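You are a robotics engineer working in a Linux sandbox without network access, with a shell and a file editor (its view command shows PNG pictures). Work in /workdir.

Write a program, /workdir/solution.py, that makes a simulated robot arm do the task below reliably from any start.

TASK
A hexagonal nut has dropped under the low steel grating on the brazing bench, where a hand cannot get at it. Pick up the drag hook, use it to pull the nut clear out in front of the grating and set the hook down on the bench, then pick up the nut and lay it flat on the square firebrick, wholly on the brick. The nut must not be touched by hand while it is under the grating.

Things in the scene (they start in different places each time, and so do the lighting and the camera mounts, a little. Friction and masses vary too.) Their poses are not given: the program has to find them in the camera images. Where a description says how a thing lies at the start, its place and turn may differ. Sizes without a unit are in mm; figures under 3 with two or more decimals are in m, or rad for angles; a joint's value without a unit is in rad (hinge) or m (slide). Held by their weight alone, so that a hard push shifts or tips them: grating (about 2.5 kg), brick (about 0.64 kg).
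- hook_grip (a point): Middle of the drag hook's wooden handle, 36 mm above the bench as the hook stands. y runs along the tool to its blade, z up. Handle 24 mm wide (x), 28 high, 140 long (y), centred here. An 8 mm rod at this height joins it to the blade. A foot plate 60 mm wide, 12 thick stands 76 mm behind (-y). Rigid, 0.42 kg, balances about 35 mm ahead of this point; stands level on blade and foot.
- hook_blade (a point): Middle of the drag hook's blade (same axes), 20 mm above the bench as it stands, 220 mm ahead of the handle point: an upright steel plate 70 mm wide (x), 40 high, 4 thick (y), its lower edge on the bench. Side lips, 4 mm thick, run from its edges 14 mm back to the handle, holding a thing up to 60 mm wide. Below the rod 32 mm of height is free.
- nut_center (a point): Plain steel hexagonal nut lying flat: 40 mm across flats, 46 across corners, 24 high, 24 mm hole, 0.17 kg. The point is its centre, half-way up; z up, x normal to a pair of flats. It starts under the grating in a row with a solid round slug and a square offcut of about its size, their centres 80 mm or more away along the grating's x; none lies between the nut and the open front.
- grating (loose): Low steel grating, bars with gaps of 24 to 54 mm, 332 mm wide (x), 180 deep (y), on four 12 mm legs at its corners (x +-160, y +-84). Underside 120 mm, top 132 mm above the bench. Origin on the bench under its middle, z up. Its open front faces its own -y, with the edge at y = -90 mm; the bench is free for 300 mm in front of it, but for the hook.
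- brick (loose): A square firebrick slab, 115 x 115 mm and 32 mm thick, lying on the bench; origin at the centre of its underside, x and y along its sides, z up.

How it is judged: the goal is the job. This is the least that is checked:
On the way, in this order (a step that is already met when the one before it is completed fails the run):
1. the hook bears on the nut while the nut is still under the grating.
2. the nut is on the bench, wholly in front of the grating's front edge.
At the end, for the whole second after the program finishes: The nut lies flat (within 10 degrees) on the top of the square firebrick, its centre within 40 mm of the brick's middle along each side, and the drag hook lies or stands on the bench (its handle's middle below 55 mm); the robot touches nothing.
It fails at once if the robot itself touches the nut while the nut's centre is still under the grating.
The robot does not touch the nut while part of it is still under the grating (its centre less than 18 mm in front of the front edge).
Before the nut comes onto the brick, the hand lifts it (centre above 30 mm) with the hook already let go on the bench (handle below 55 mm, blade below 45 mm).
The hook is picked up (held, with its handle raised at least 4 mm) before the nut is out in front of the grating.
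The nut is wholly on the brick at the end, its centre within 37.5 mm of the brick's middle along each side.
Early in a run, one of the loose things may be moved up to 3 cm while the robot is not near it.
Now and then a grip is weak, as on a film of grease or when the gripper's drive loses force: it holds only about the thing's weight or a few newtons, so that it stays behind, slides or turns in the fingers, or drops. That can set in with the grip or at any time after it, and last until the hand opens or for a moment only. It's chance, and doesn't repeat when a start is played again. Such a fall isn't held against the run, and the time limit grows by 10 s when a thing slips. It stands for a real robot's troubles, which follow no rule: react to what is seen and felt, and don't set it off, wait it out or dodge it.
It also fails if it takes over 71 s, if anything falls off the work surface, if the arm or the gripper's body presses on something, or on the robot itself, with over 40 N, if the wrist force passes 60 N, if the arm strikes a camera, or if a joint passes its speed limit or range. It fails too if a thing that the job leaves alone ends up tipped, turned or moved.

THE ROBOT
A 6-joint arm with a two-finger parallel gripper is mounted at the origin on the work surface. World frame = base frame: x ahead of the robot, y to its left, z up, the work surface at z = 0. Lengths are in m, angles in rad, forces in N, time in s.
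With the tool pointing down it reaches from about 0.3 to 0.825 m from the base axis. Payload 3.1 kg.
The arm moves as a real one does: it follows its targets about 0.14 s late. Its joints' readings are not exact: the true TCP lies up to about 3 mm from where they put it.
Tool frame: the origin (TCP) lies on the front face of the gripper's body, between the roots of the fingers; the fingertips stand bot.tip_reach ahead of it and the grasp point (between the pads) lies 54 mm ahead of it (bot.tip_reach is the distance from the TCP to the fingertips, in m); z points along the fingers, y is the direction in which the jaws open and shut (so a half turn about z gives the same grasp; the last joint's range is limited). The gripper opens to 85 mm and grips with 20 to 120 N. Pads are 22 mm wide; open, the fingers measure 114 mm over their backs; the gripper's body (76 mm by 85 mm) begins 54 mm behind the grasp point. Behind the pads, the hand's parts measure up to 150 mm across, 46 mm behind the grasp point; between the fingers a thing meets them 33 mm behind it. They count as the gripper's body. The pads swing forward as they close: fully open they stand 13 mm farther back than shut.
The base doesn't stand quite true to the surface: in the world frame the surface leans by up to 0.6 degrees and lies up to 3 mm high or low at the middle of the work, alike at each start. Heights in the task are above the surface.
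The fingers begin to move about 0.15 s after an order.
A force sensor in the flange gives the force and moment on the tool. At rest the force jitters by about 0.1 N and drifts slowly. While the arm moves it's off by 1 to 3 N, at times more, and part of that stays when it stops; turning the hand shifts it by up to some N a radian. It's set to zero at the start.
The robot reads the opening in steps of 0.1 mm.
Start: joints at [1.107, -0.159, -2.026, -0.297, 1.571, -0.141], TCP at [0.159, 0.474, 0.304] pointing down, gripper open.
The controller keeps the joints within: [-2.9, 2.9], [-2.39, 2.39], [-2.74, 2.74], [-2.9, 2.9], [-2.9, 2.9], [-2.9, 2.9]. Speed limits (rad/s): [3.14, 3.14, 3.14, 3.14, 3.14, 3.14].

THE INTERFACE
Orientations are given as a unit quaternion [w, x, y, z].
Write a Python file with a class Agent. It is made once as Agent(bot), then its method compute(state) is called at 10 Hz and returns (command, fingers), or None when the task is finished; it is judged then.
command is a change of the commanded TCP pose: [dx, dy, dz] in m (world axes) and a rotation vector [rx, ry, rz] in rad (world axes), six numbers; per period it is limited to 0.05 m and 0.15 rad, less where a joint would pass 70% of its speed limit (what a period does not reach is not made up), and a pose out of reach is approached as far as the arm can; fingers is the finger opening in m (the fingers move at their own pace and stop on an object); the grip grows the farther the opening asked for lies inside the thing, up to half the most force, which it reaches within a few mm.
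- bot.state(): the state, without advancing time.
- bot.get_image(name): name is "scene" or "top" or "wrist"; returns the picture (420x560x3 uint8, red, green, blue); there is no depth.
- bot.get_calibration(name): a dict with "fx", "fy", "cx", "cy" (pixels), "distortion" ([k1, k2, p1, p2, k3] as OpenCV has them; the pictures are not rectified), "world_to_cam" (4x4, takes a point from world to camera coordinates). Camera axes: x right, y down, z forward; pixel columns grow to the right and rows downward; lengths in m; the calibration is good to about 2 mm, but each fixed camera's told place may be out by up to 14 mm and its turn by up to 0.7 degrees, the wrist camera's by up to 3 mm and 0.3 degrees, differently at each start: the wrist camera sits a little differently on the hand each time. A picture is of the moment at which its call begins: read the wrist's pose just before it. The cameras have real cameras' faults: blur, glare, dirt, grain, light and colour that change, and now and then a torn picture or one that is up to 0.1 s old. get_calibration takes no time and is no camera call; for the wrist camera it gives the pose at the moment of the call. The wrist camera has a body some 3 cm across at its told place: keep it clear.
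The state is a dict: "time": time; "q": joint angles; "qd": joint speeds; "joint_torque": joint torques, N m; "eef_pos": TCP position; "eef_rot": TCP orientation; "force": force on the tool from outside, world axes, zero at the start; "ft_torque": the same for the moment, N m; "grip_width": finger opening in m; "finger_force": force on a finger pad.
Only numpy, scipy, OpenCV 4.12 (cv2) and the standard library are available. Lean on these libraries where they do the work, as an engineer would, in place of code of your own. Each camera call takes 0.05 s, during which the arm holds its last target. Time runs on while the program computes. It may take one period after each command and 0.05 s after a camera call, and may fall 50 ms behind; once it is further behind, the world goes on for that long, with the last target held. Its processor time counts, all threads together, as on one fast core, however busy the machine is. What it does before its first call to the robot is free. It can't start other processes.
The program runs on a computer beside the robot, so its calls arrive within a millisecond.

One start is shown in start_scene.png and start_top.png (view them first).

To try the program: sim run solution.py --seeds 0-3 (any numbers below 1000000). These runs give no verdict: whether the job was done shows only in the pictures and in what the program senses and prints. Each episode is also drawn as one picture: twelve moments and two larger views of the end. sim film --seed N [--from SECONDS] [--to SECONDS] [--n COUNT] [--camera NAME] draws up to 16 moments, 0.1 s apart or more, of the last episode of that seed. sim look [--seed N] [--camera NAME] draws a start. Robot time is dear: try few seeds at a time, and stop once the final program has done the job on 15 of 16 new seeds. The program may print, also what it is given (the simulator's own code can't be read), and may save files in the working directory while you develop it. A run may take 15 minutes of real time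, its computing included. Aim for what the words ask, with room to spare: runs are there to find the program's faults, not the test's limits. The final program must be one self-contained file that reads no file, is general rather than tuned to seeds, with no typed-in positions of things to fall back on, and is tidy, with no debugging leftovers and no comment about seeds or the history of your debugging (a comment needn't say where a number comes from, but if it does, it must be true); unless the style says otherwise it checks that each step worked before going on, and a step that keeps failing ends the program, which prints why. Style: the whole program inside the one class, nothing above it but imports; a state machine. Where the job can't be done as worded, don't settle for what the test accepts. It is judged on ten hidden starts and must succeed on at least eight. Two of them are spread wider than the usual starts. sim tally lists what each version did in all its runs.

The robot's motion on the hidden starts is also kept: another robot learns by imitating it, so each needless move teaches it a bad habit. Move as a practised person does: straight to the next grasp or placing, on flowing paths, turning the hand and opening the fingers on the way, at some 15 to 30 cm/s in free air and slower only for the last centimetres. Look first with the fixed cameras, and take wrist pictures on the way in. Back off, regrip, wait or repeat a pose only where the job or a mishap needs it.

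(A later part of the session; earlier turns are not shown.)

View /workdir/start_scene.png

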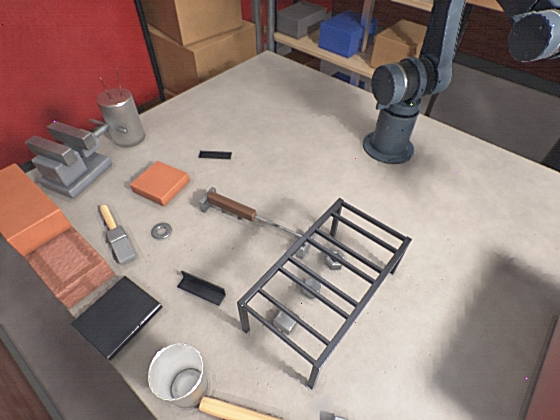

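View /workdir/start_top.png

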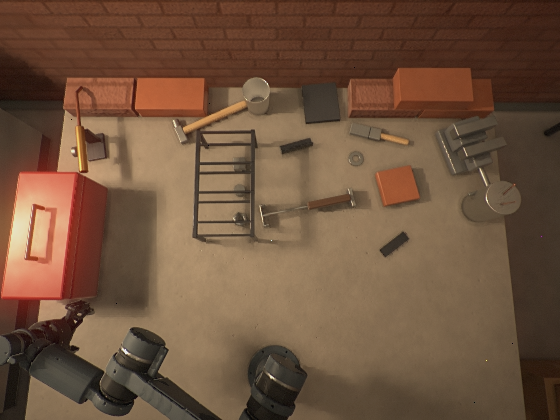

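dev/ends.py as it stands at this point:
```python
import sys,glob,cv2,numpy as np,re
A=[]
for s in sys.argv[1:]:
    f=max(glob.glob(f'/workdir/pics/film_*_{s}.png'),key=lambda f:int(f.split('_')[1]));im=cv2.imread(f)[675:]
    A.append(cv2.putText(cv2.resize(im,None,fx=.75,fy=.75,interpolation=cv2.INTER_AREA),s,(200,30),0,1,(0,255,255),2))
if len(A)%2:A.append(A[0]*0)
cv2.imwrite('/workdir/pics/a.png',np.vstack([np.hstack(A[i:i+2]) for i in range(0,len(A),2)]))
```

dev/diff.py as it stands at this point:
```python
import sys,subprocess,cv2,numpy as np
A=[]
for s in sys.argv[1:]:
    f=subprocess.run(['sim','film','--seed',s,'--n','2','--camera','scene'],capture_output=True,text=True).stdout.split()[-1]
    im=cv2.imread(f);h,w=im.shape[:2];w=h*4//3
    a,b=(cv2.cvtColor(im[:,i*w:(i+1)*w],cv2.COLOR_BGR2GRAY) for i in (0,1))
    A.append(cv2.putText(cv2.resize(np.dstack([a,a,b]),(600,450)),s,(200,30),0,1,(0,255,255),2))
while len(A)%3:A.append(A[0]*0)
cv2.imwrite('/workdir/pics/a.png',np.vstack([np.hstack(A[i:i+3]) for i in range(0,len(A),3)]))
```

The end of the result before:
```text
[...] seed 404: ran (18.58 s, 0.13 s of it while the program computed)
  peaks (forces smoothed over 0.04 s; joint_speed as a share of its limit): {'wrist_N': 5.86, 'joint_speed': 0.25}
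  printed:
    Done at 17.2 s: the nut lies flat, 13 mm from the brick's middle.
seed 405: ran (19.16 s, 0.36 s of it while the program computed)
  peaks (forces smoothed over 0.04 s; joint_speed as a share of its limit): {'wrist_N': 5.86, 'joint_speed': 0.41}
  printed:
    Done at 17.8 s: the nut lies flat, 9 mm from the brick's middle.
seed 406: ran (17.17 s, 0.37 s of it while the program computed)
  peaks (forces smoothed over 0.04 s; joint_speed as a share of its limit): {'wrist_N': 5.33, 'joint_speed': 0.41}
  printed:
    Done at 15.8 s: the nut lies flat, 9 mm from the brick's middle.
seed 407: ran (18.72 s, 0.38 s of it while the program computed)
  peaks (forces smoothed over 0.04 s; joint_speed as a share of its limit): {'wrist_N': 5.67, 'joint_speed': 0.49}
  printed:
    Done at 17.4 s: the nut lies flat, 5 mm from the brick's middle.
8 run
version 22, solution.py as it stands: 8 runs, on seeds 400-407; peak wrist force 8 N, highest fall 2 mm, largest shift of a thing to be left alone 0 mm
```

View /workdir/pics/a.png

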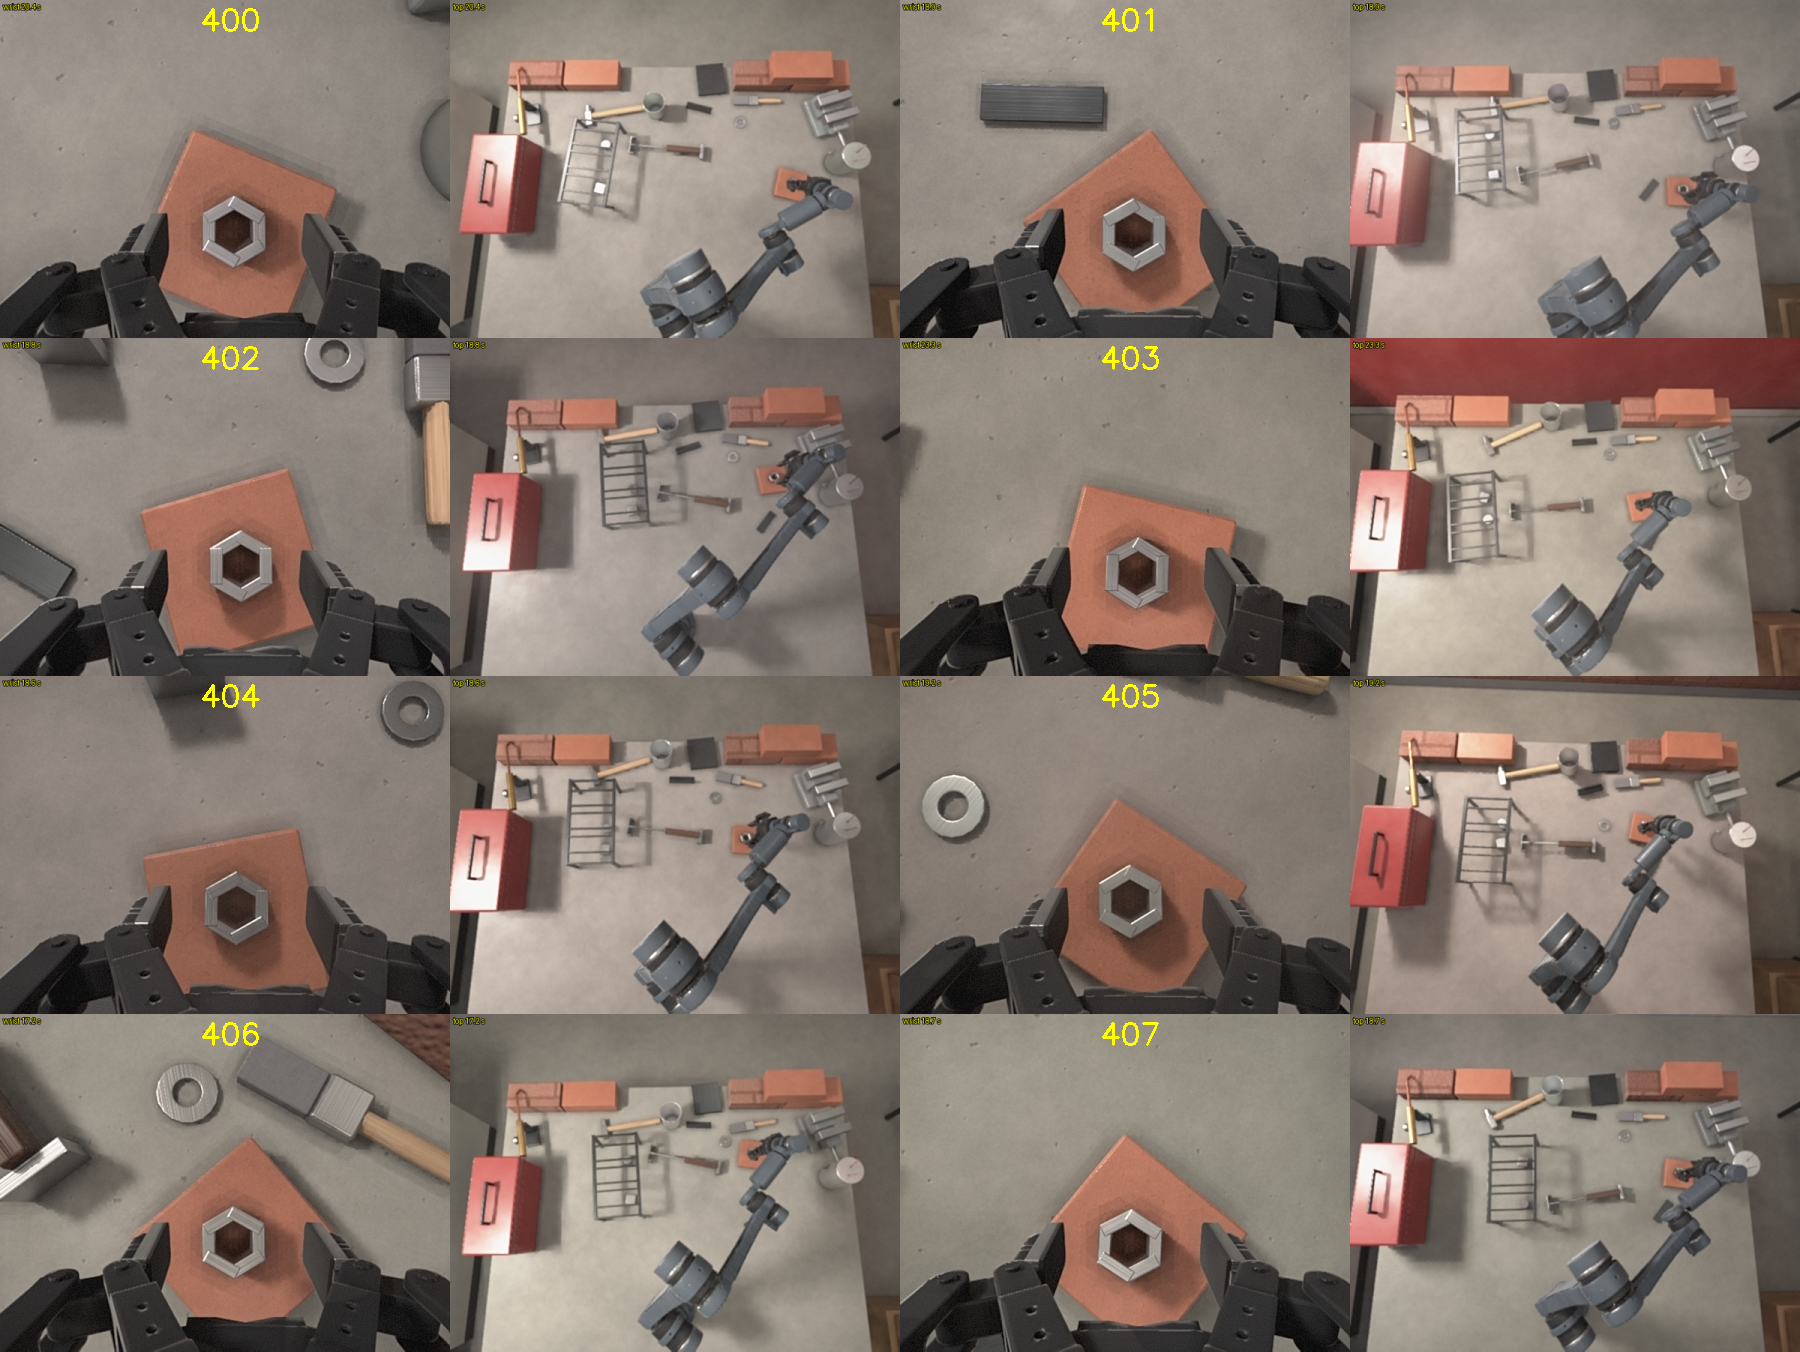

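```bash
cd /workdir && f=$(sim film --seed 403 --from 4.6 --to 7.6 --n 16 --camera wrist | sed 's/picture: //'); cp $f pics/b.png; sim run solution.py --seeds 408-415 | grep -v drawn; sim tally | tail -1; python3 dev/ends.py 408 409 410 411 412 413 414 415
```

View /workdir/pics/b.png

View /workdir/pics/a.png

```text
seed 408: ran (19.16 s, 0.36 s of it while the program computed)
  peaks (forces smoothed over 0.04 s; joint_speed as a share of its limit): {'wrist_N': 6.95, 'joint_speed': 0.49}
  printed:
    Done at 17.8 s: the nut lies flat, 2 mm from the brick's middle.
seed 409: ran (18.8 s, 0.35 s of it while the program computed)
  peaks (forces smoothed over 0.04 s; joint_speed as a share of its limit): {'wrist_N': 6.05, 'joint_speed': 0.56}
  printed:
    Done at 17.4 s: the nut lies flat, 9 mm from the brick's middle.
seed 410: ran (24.92 s, 0.47 s of it while the program computed)
  peaks (forces smoothed over 0.04 s; joint_speed as a share of its limit): {'wrist_N': 5.43, 'joint_speed': 0.33}
  printed:
    5.5 s: the hook slipped in the fingers; trying again.
    17.1 s: the nut slipped out of the fingers; trying again.
    Done at 23.6 s: the nut lies flat, 5 mm from the brick's middle.
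seed 411: ran (19.65 s, 0.35 s of it while the program computed)
  peaks (forces smoothed over 0.04 s; joint_speed as a share of its limit): {'wrist_N': 5.83, 'joint_speed': 0.26}
  printed:
    Done at 18.3 s: the nut lies flat, 7 mm from the brick's middle.
seed 412: ran (18.94 s, 0.34 s of it while the program computed)
  peaks (forces smoothed over 0.04 s; joint_speed as a share of its limit): {'wrist_N': 5.51, 'joint_speed': 0.39}
  printed:
    Done at 17.6 s: the nut lies flat, 11 mm from the brick's middle.
seed 413: ran (17.95 s, 0.4 s of it while the program computed)
  peaks (forces smoothed over 0.04 s; joint_speed as a share of its limit): {'wrist_N': 5.6, 'joint_speed': 0.26}
  printed:
    Done at 16.6 s: the nut lies flat, 3 mm from the brick's middle.
seed 414: ran (18.94 s, 0.39 s of it while the program computed)
  peaks (forces smoothed over 0.04 s; joint_speed as a share of its limit): {'wrist_N': 5.56, 'joint_speed': 0.39}
  printed:
    Done at 17.6 s: the nut lies flat, 5 mm from the brick's middle.
seed 415: ran (19.77 s, 0.42 s of it while the program computed)
  peaks (forces smoothed over 0.04 s; joint_speed as a share of its limit): {'wrist_N': 5.82, 'joint_speed': 0.26}
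  printed:
    Done at 18.4 s: the nut lies flat, 3 mm from the brick's middle.
8 run
version 22, solution.py as it stands: 16 runs, on seeds 400-415; peak wrist force 8 N, highest fall 2 mm, largest shift of a thing to be left alone 56 mm
```

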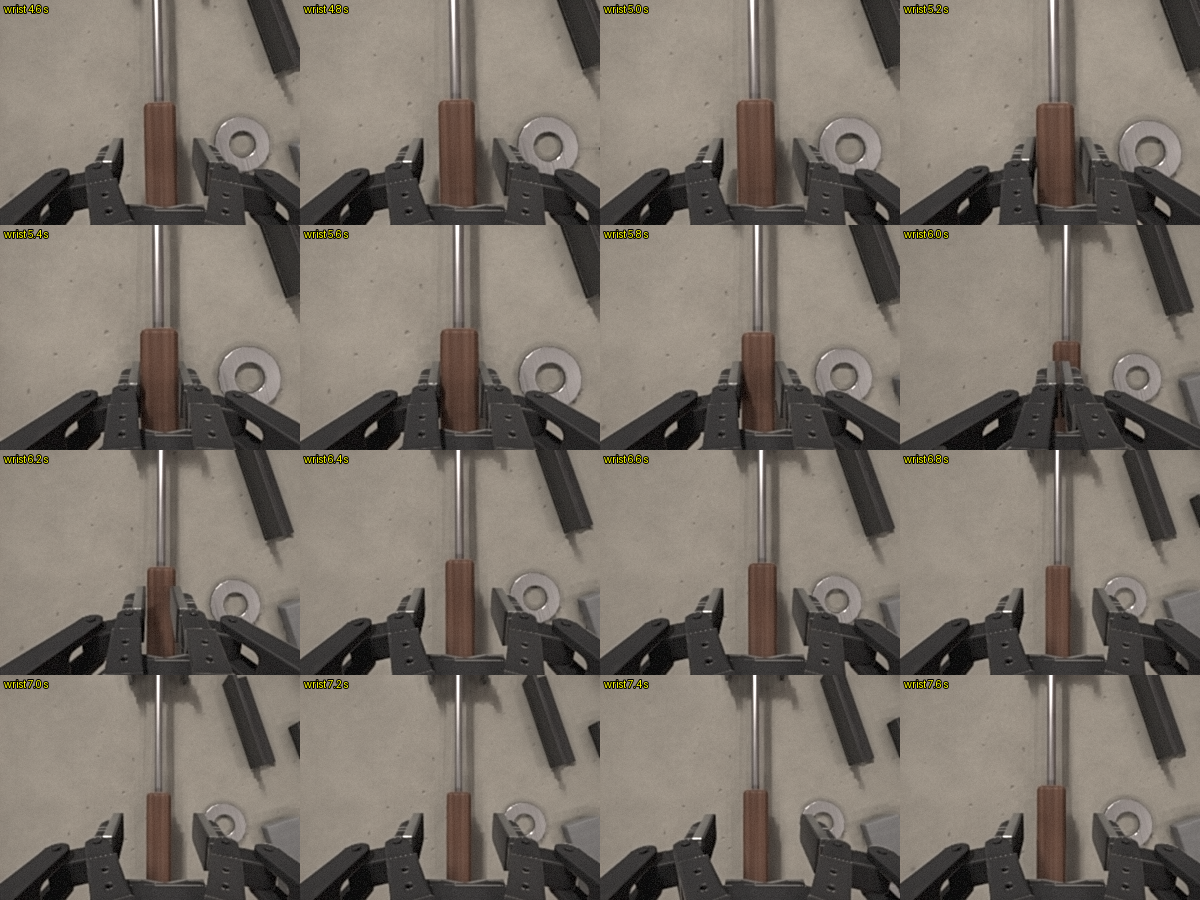

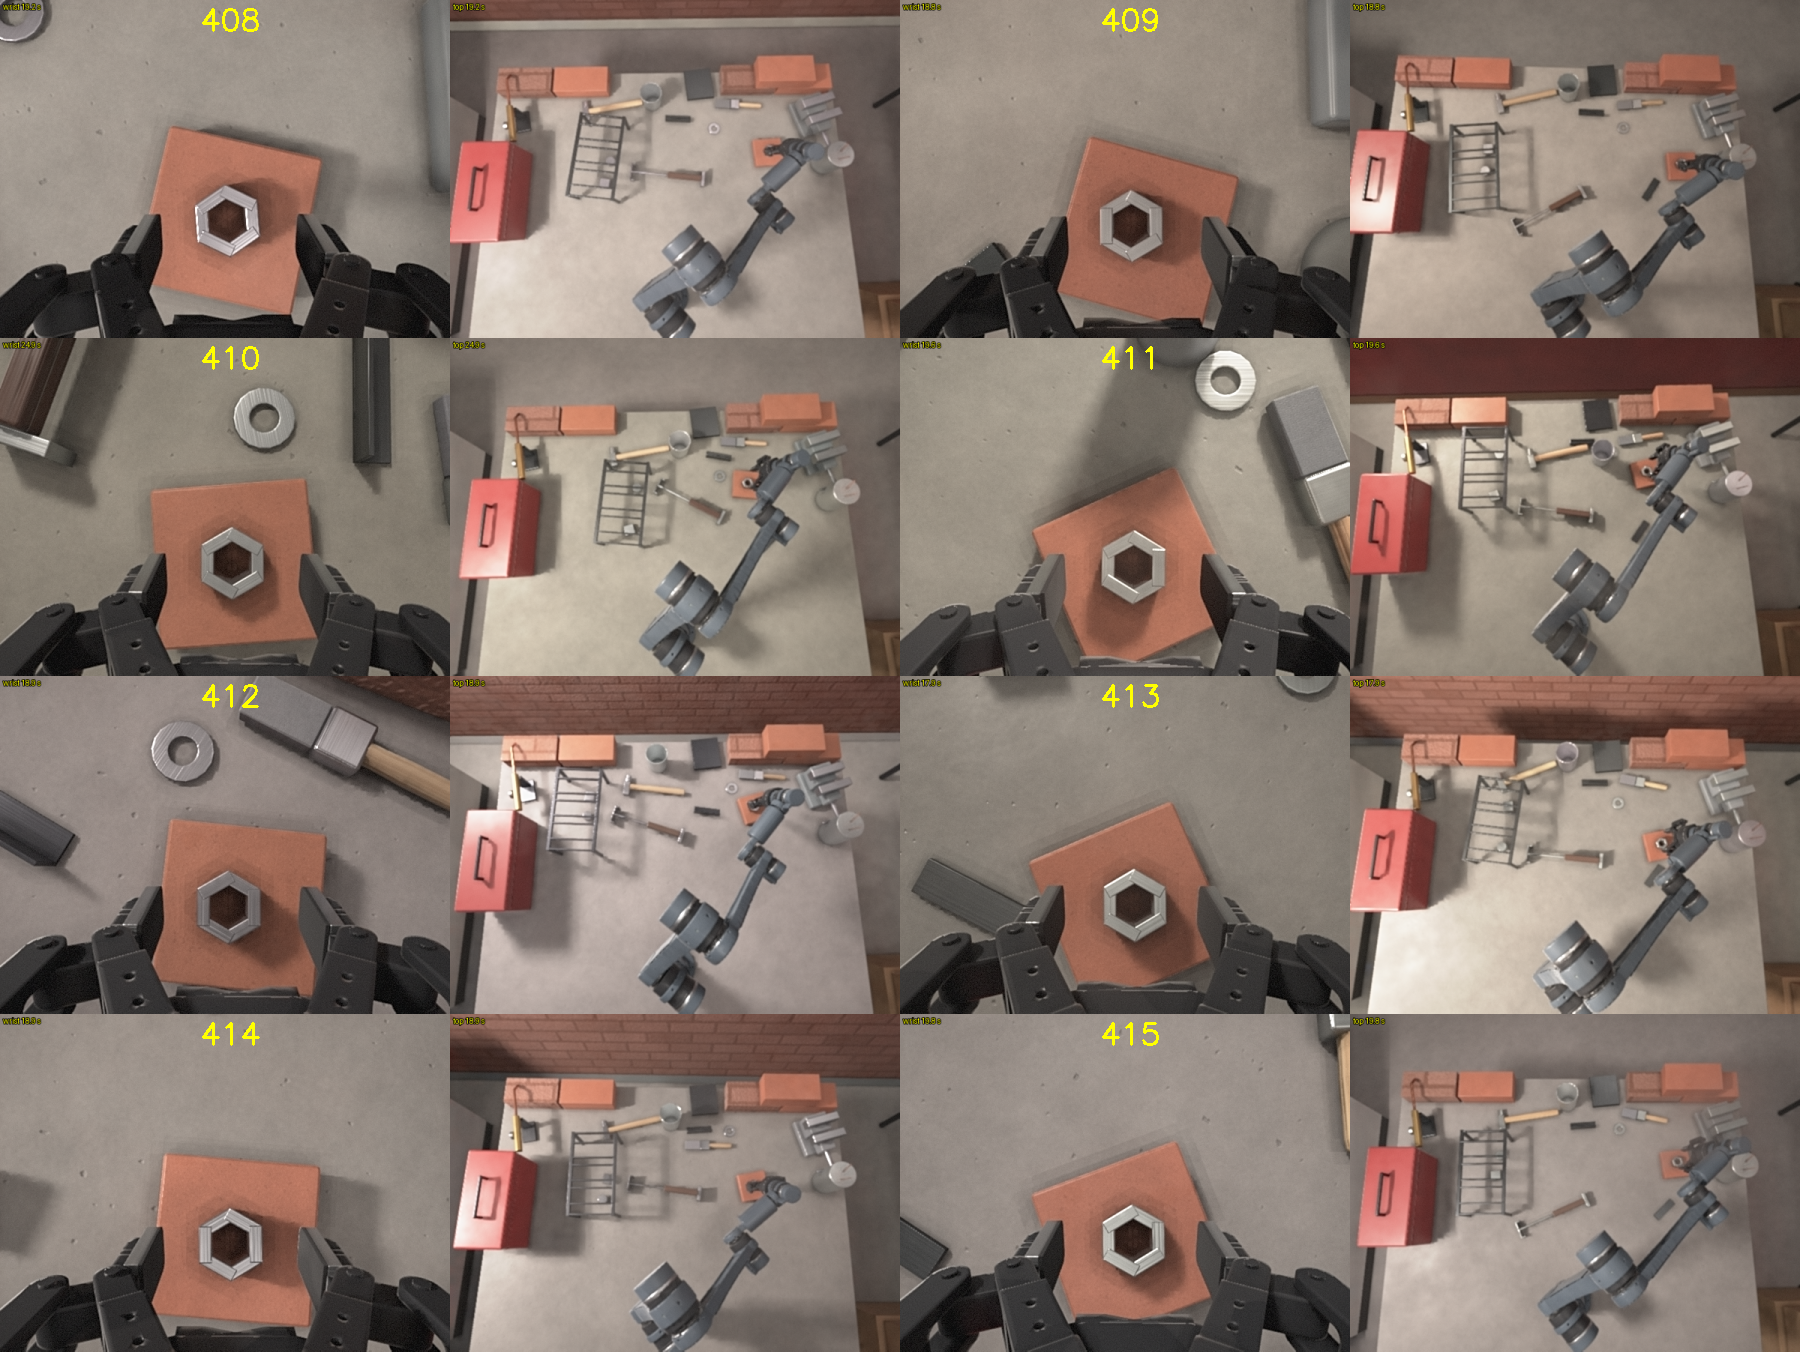

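```bash
cd /workdir && python3 dev/diff.py 408 409 410 411 412 413 414 415; cp $(ls -t pics/film_*_411.png | head -1) pics/b.png
```

View /workdir/pics/a.png

View /workdir/pics/b.png

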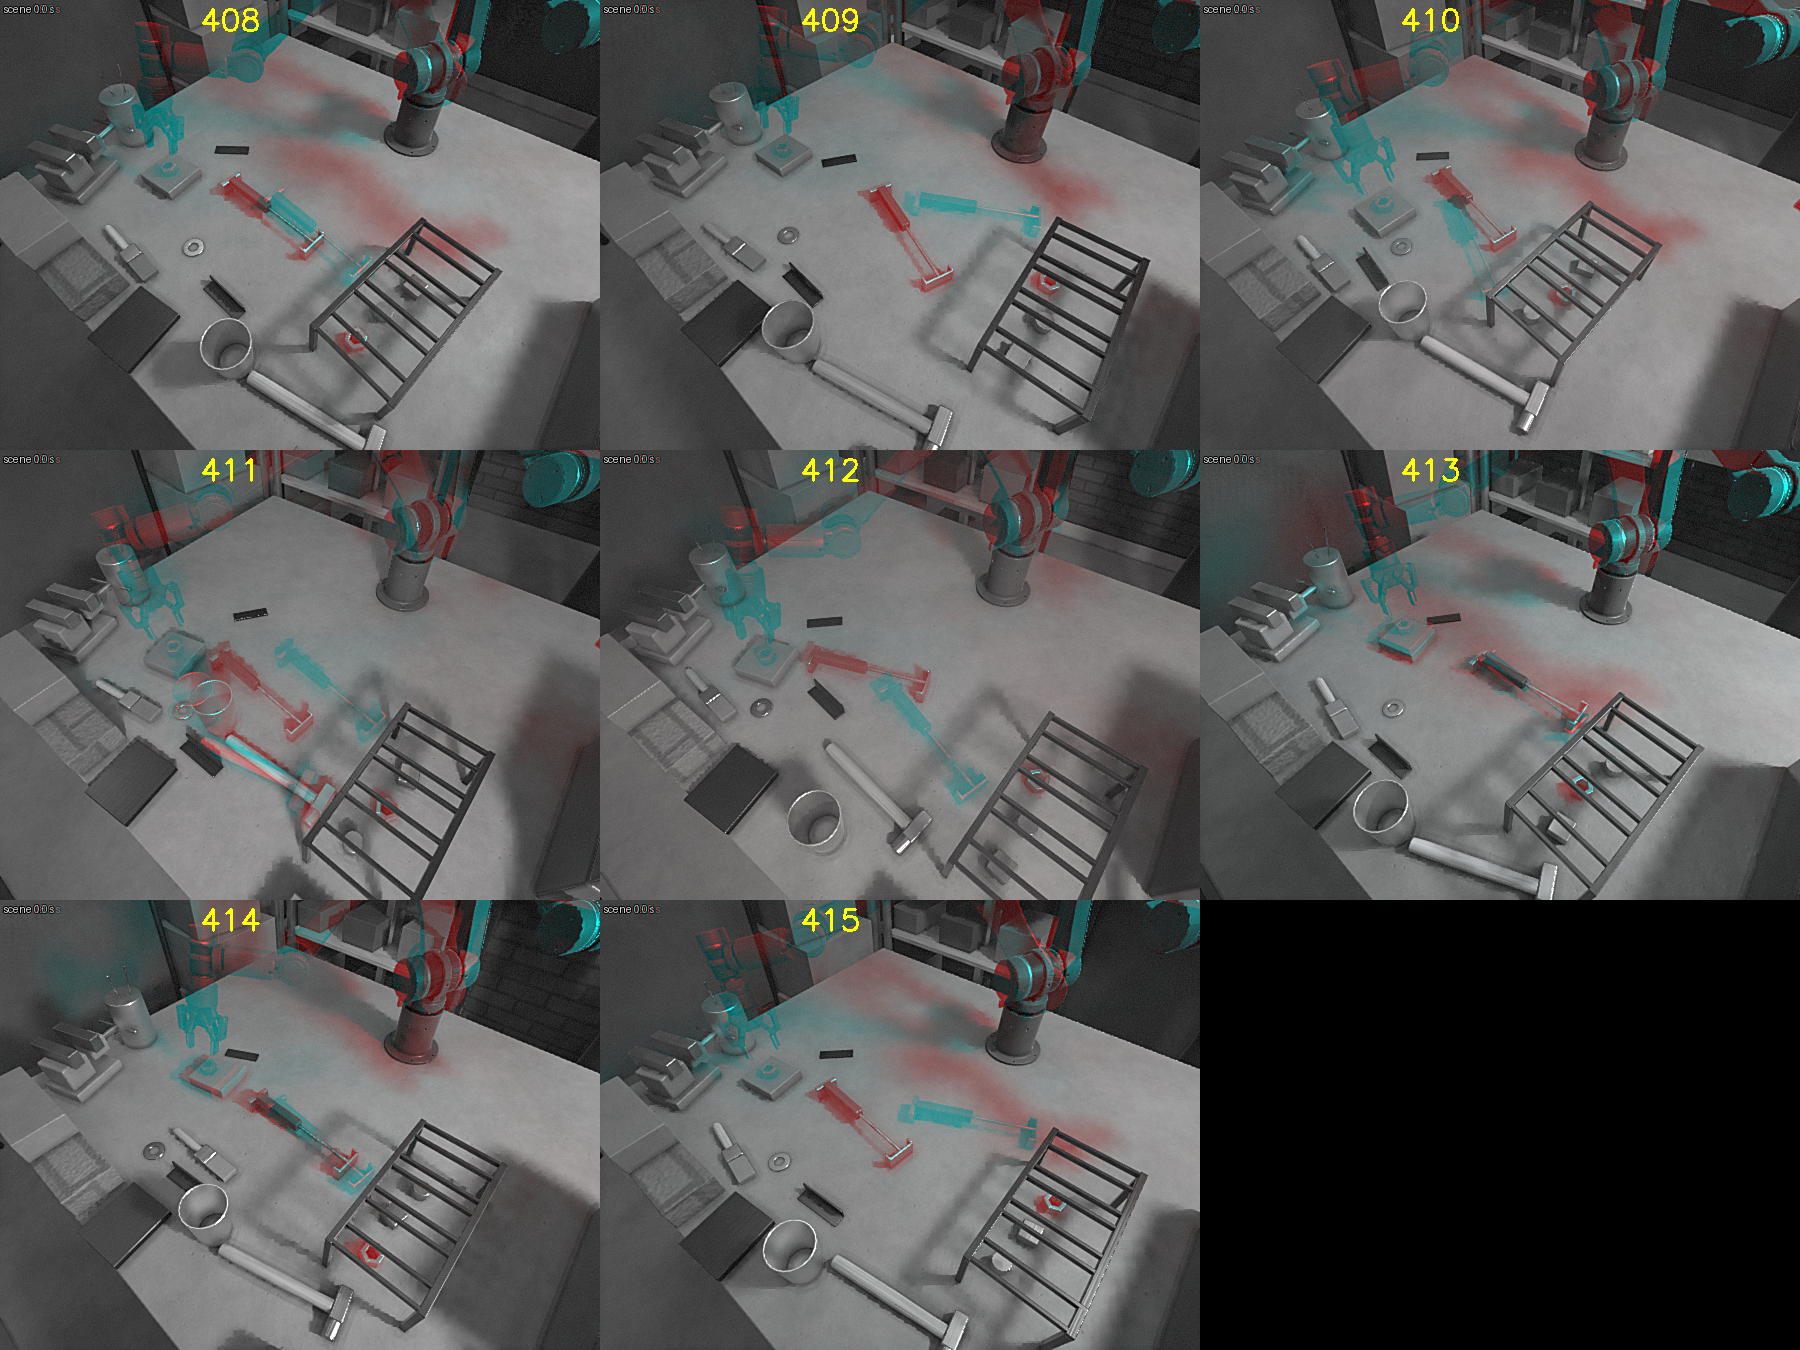

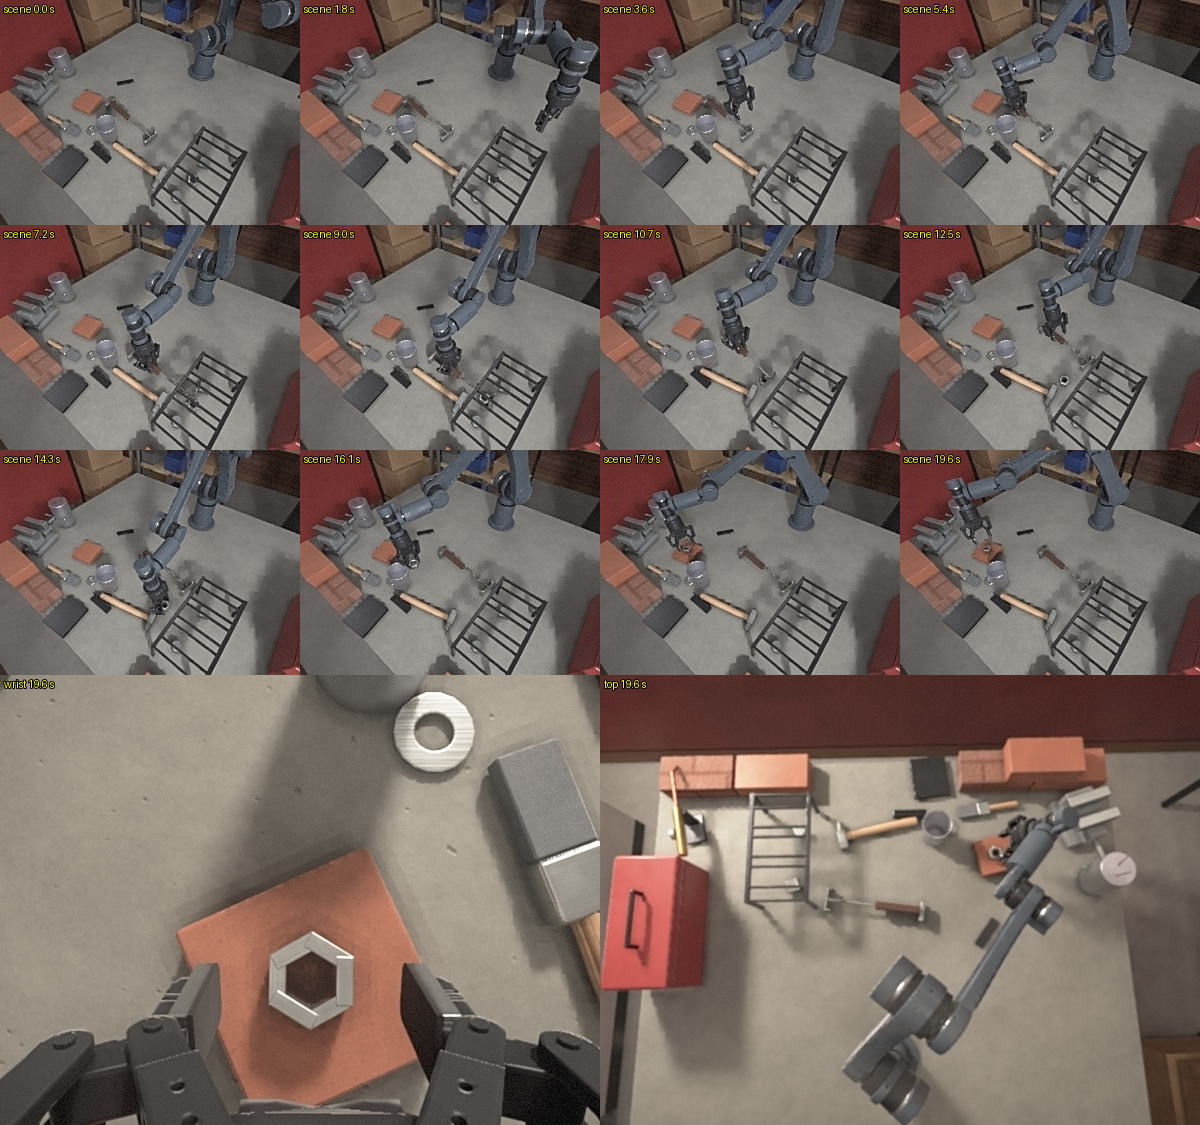

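```bash
cd /workdir && g(){ sim film "$@" | sed 's/picture: //'; }; a=$(g --seed 411 --from 8.6 --to 10.7 --n 8 --camera scene); b=$(g --seed 411 --from 15.5 --to 16.9 --n 8 --camera scene); c=$(g --seed 413 --from 0 --to 4.5 --n 4 --camera top); d=$(g --seed 414 --from 0 --to 4.5 --n 4 --camera top); python3 - $a $b $c $d <<'E'
import sys,cv2,numpy as np
I=[cv2.imread(p) for p in sys.argv[1:]]
print([i.shape for i in I])
R=lambda i:cv2.resize(i,(1600,int(i.shape[0]*1600/i.shape[1])))
cv2.imwrite('pics/a.png',np.vstack([R(i) for i in I[:2]]))
cv2.imwrite('pics/b.png',np.vstack([R(i) for i in I[2:]]))
E
```

View /workdir/pics/a.png

View /workdir/pics/b.png

```text
[(900, 1200, 3), (900, 1200, 3), (900, 1200, 3), (900, 1200, 3)]
```

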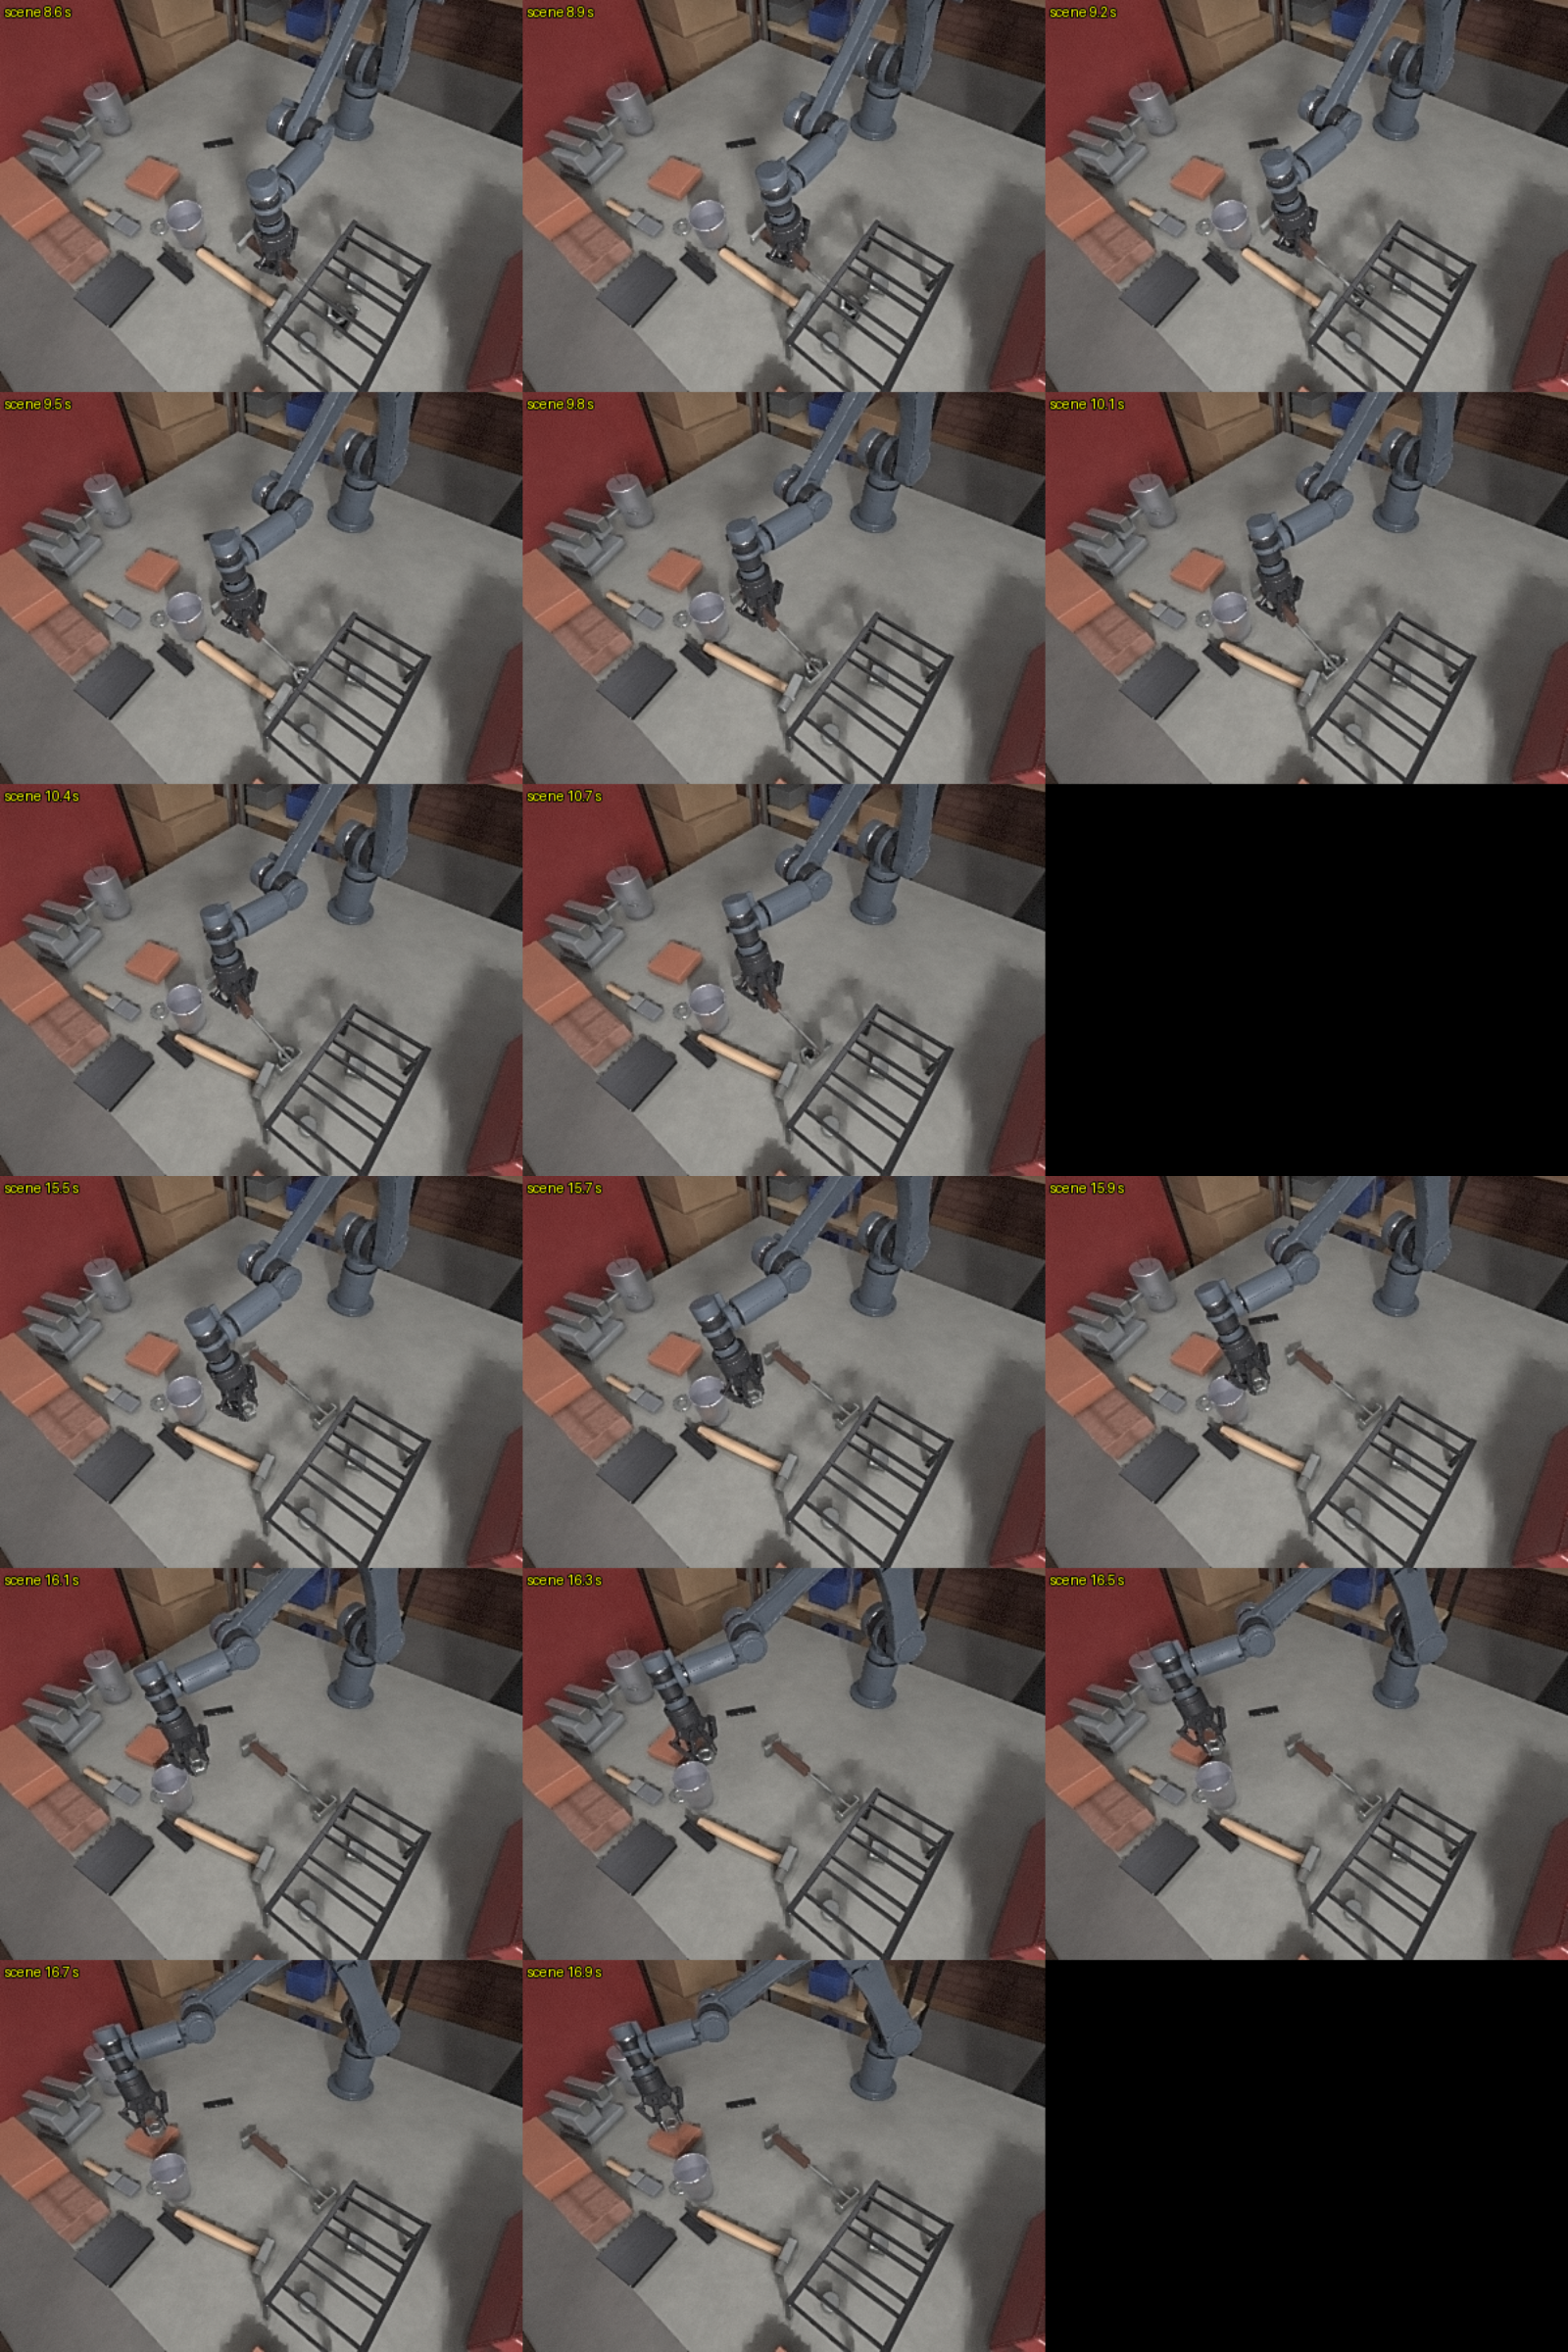

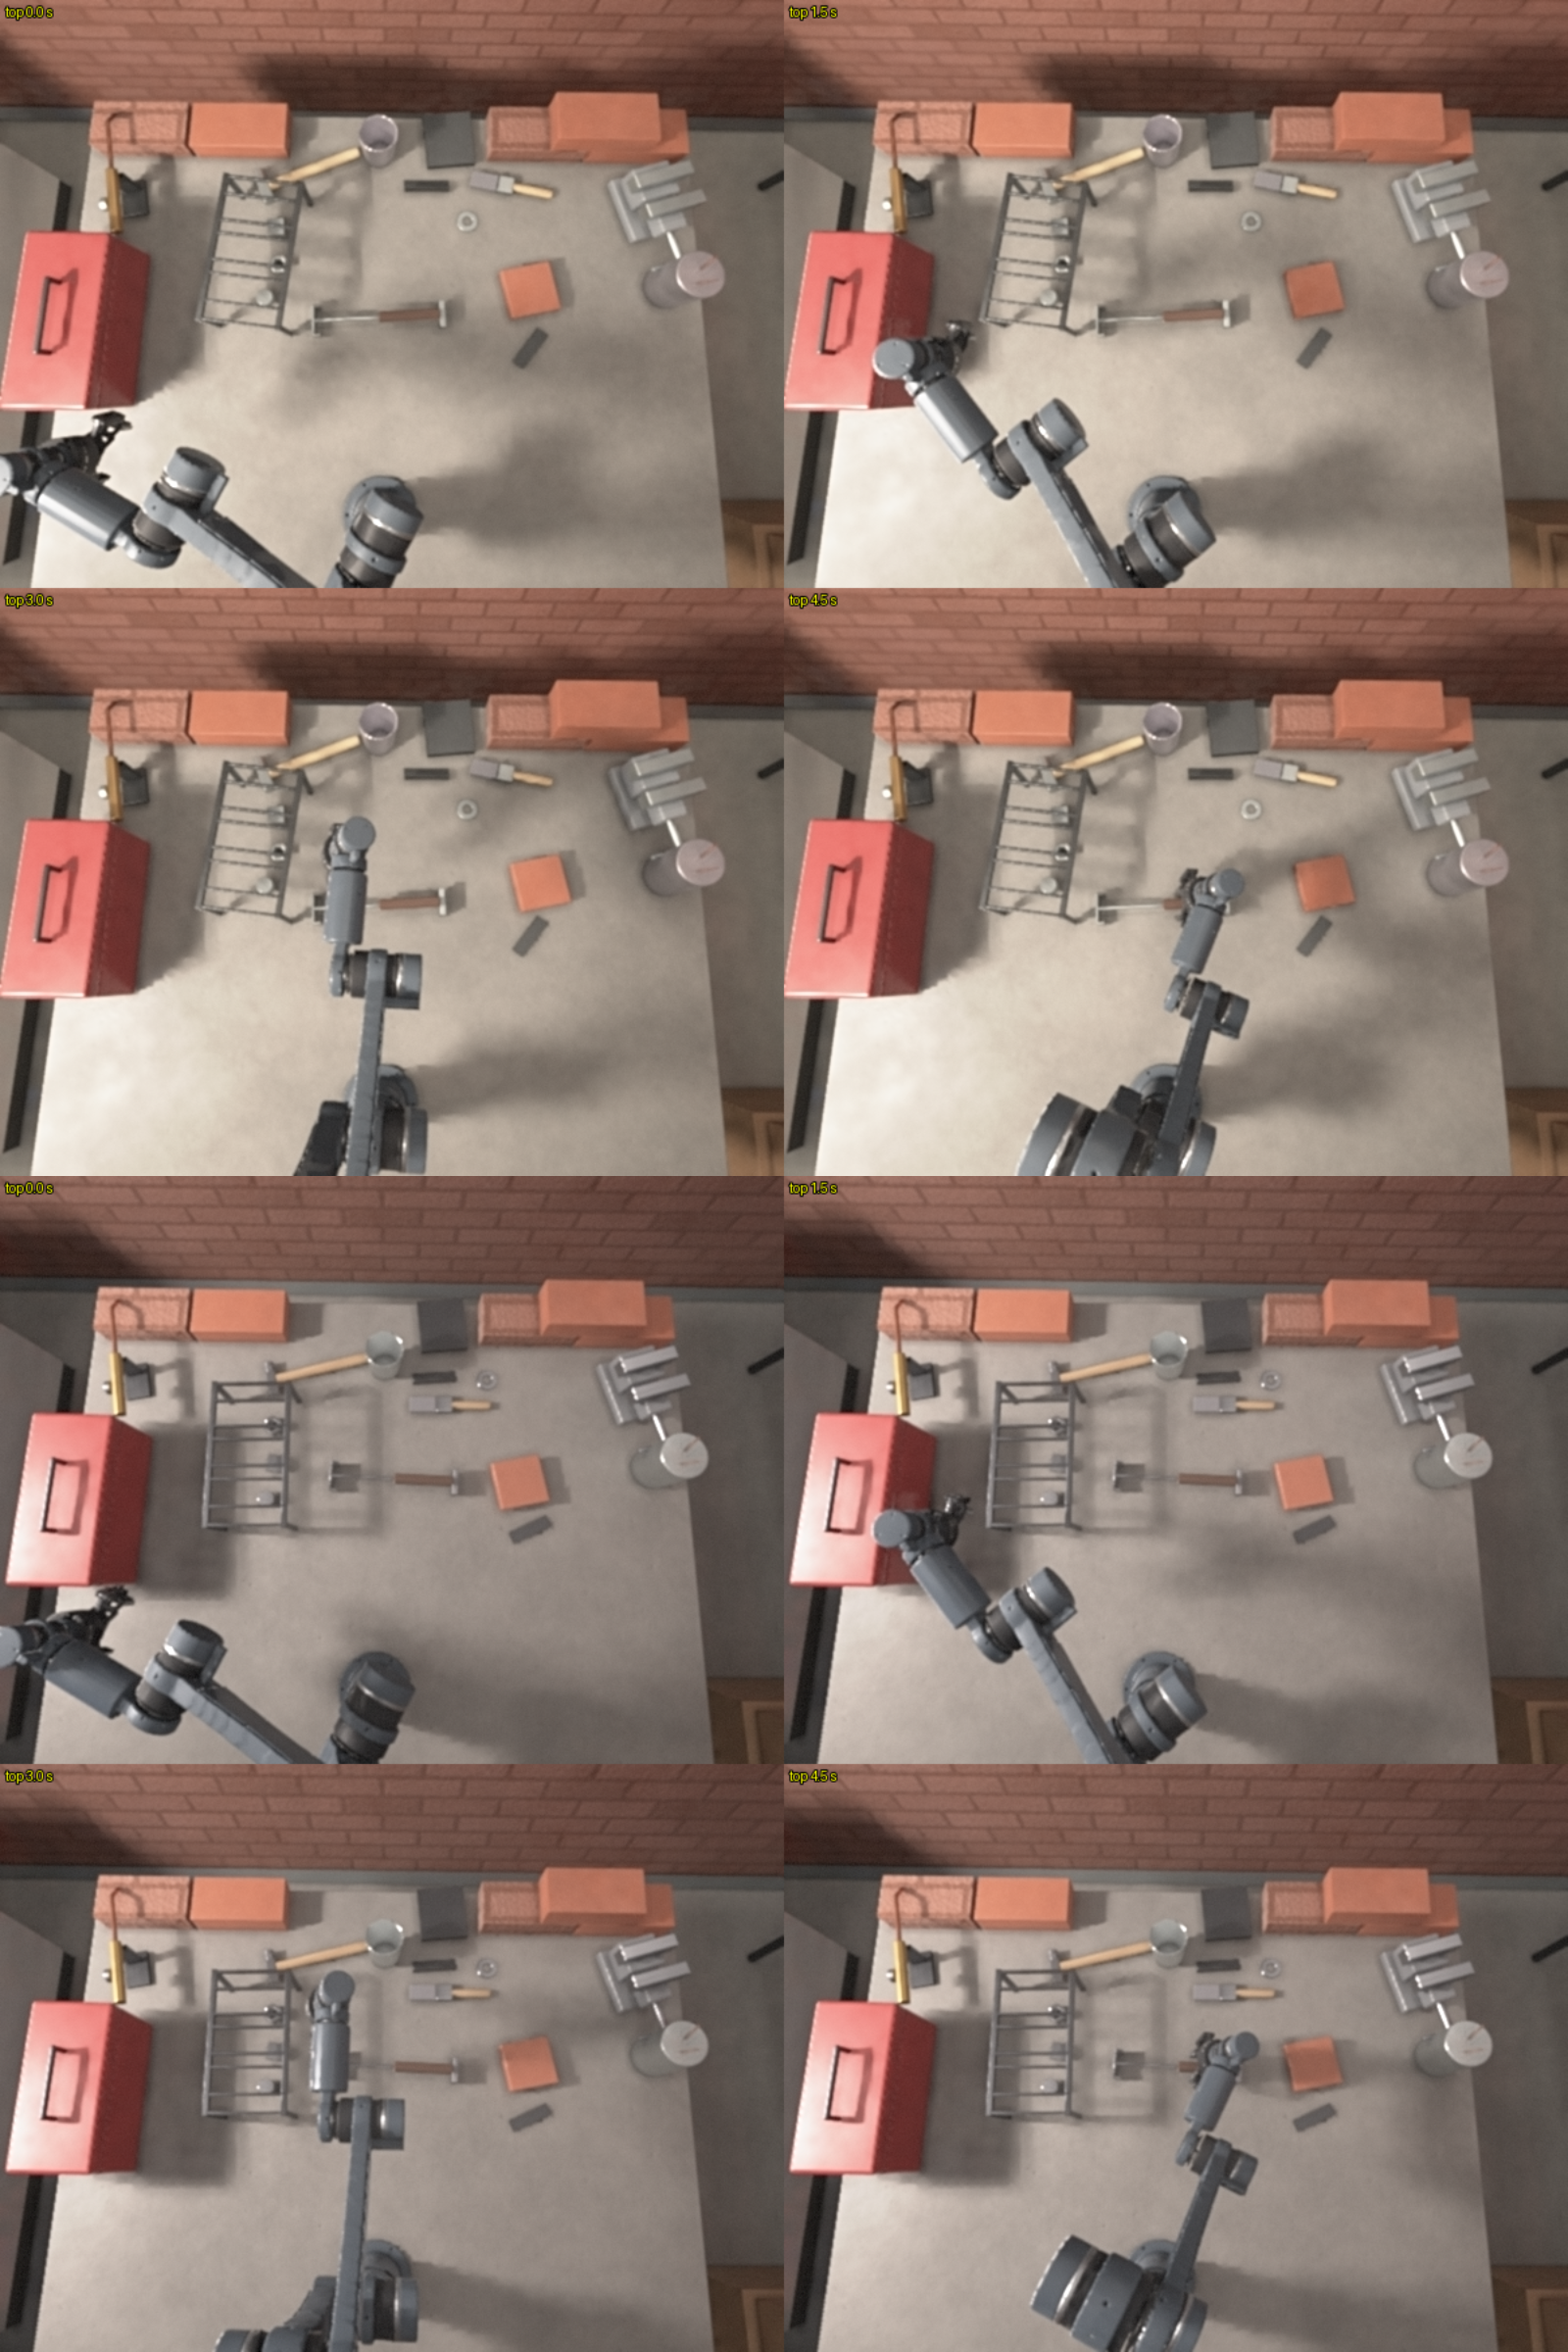

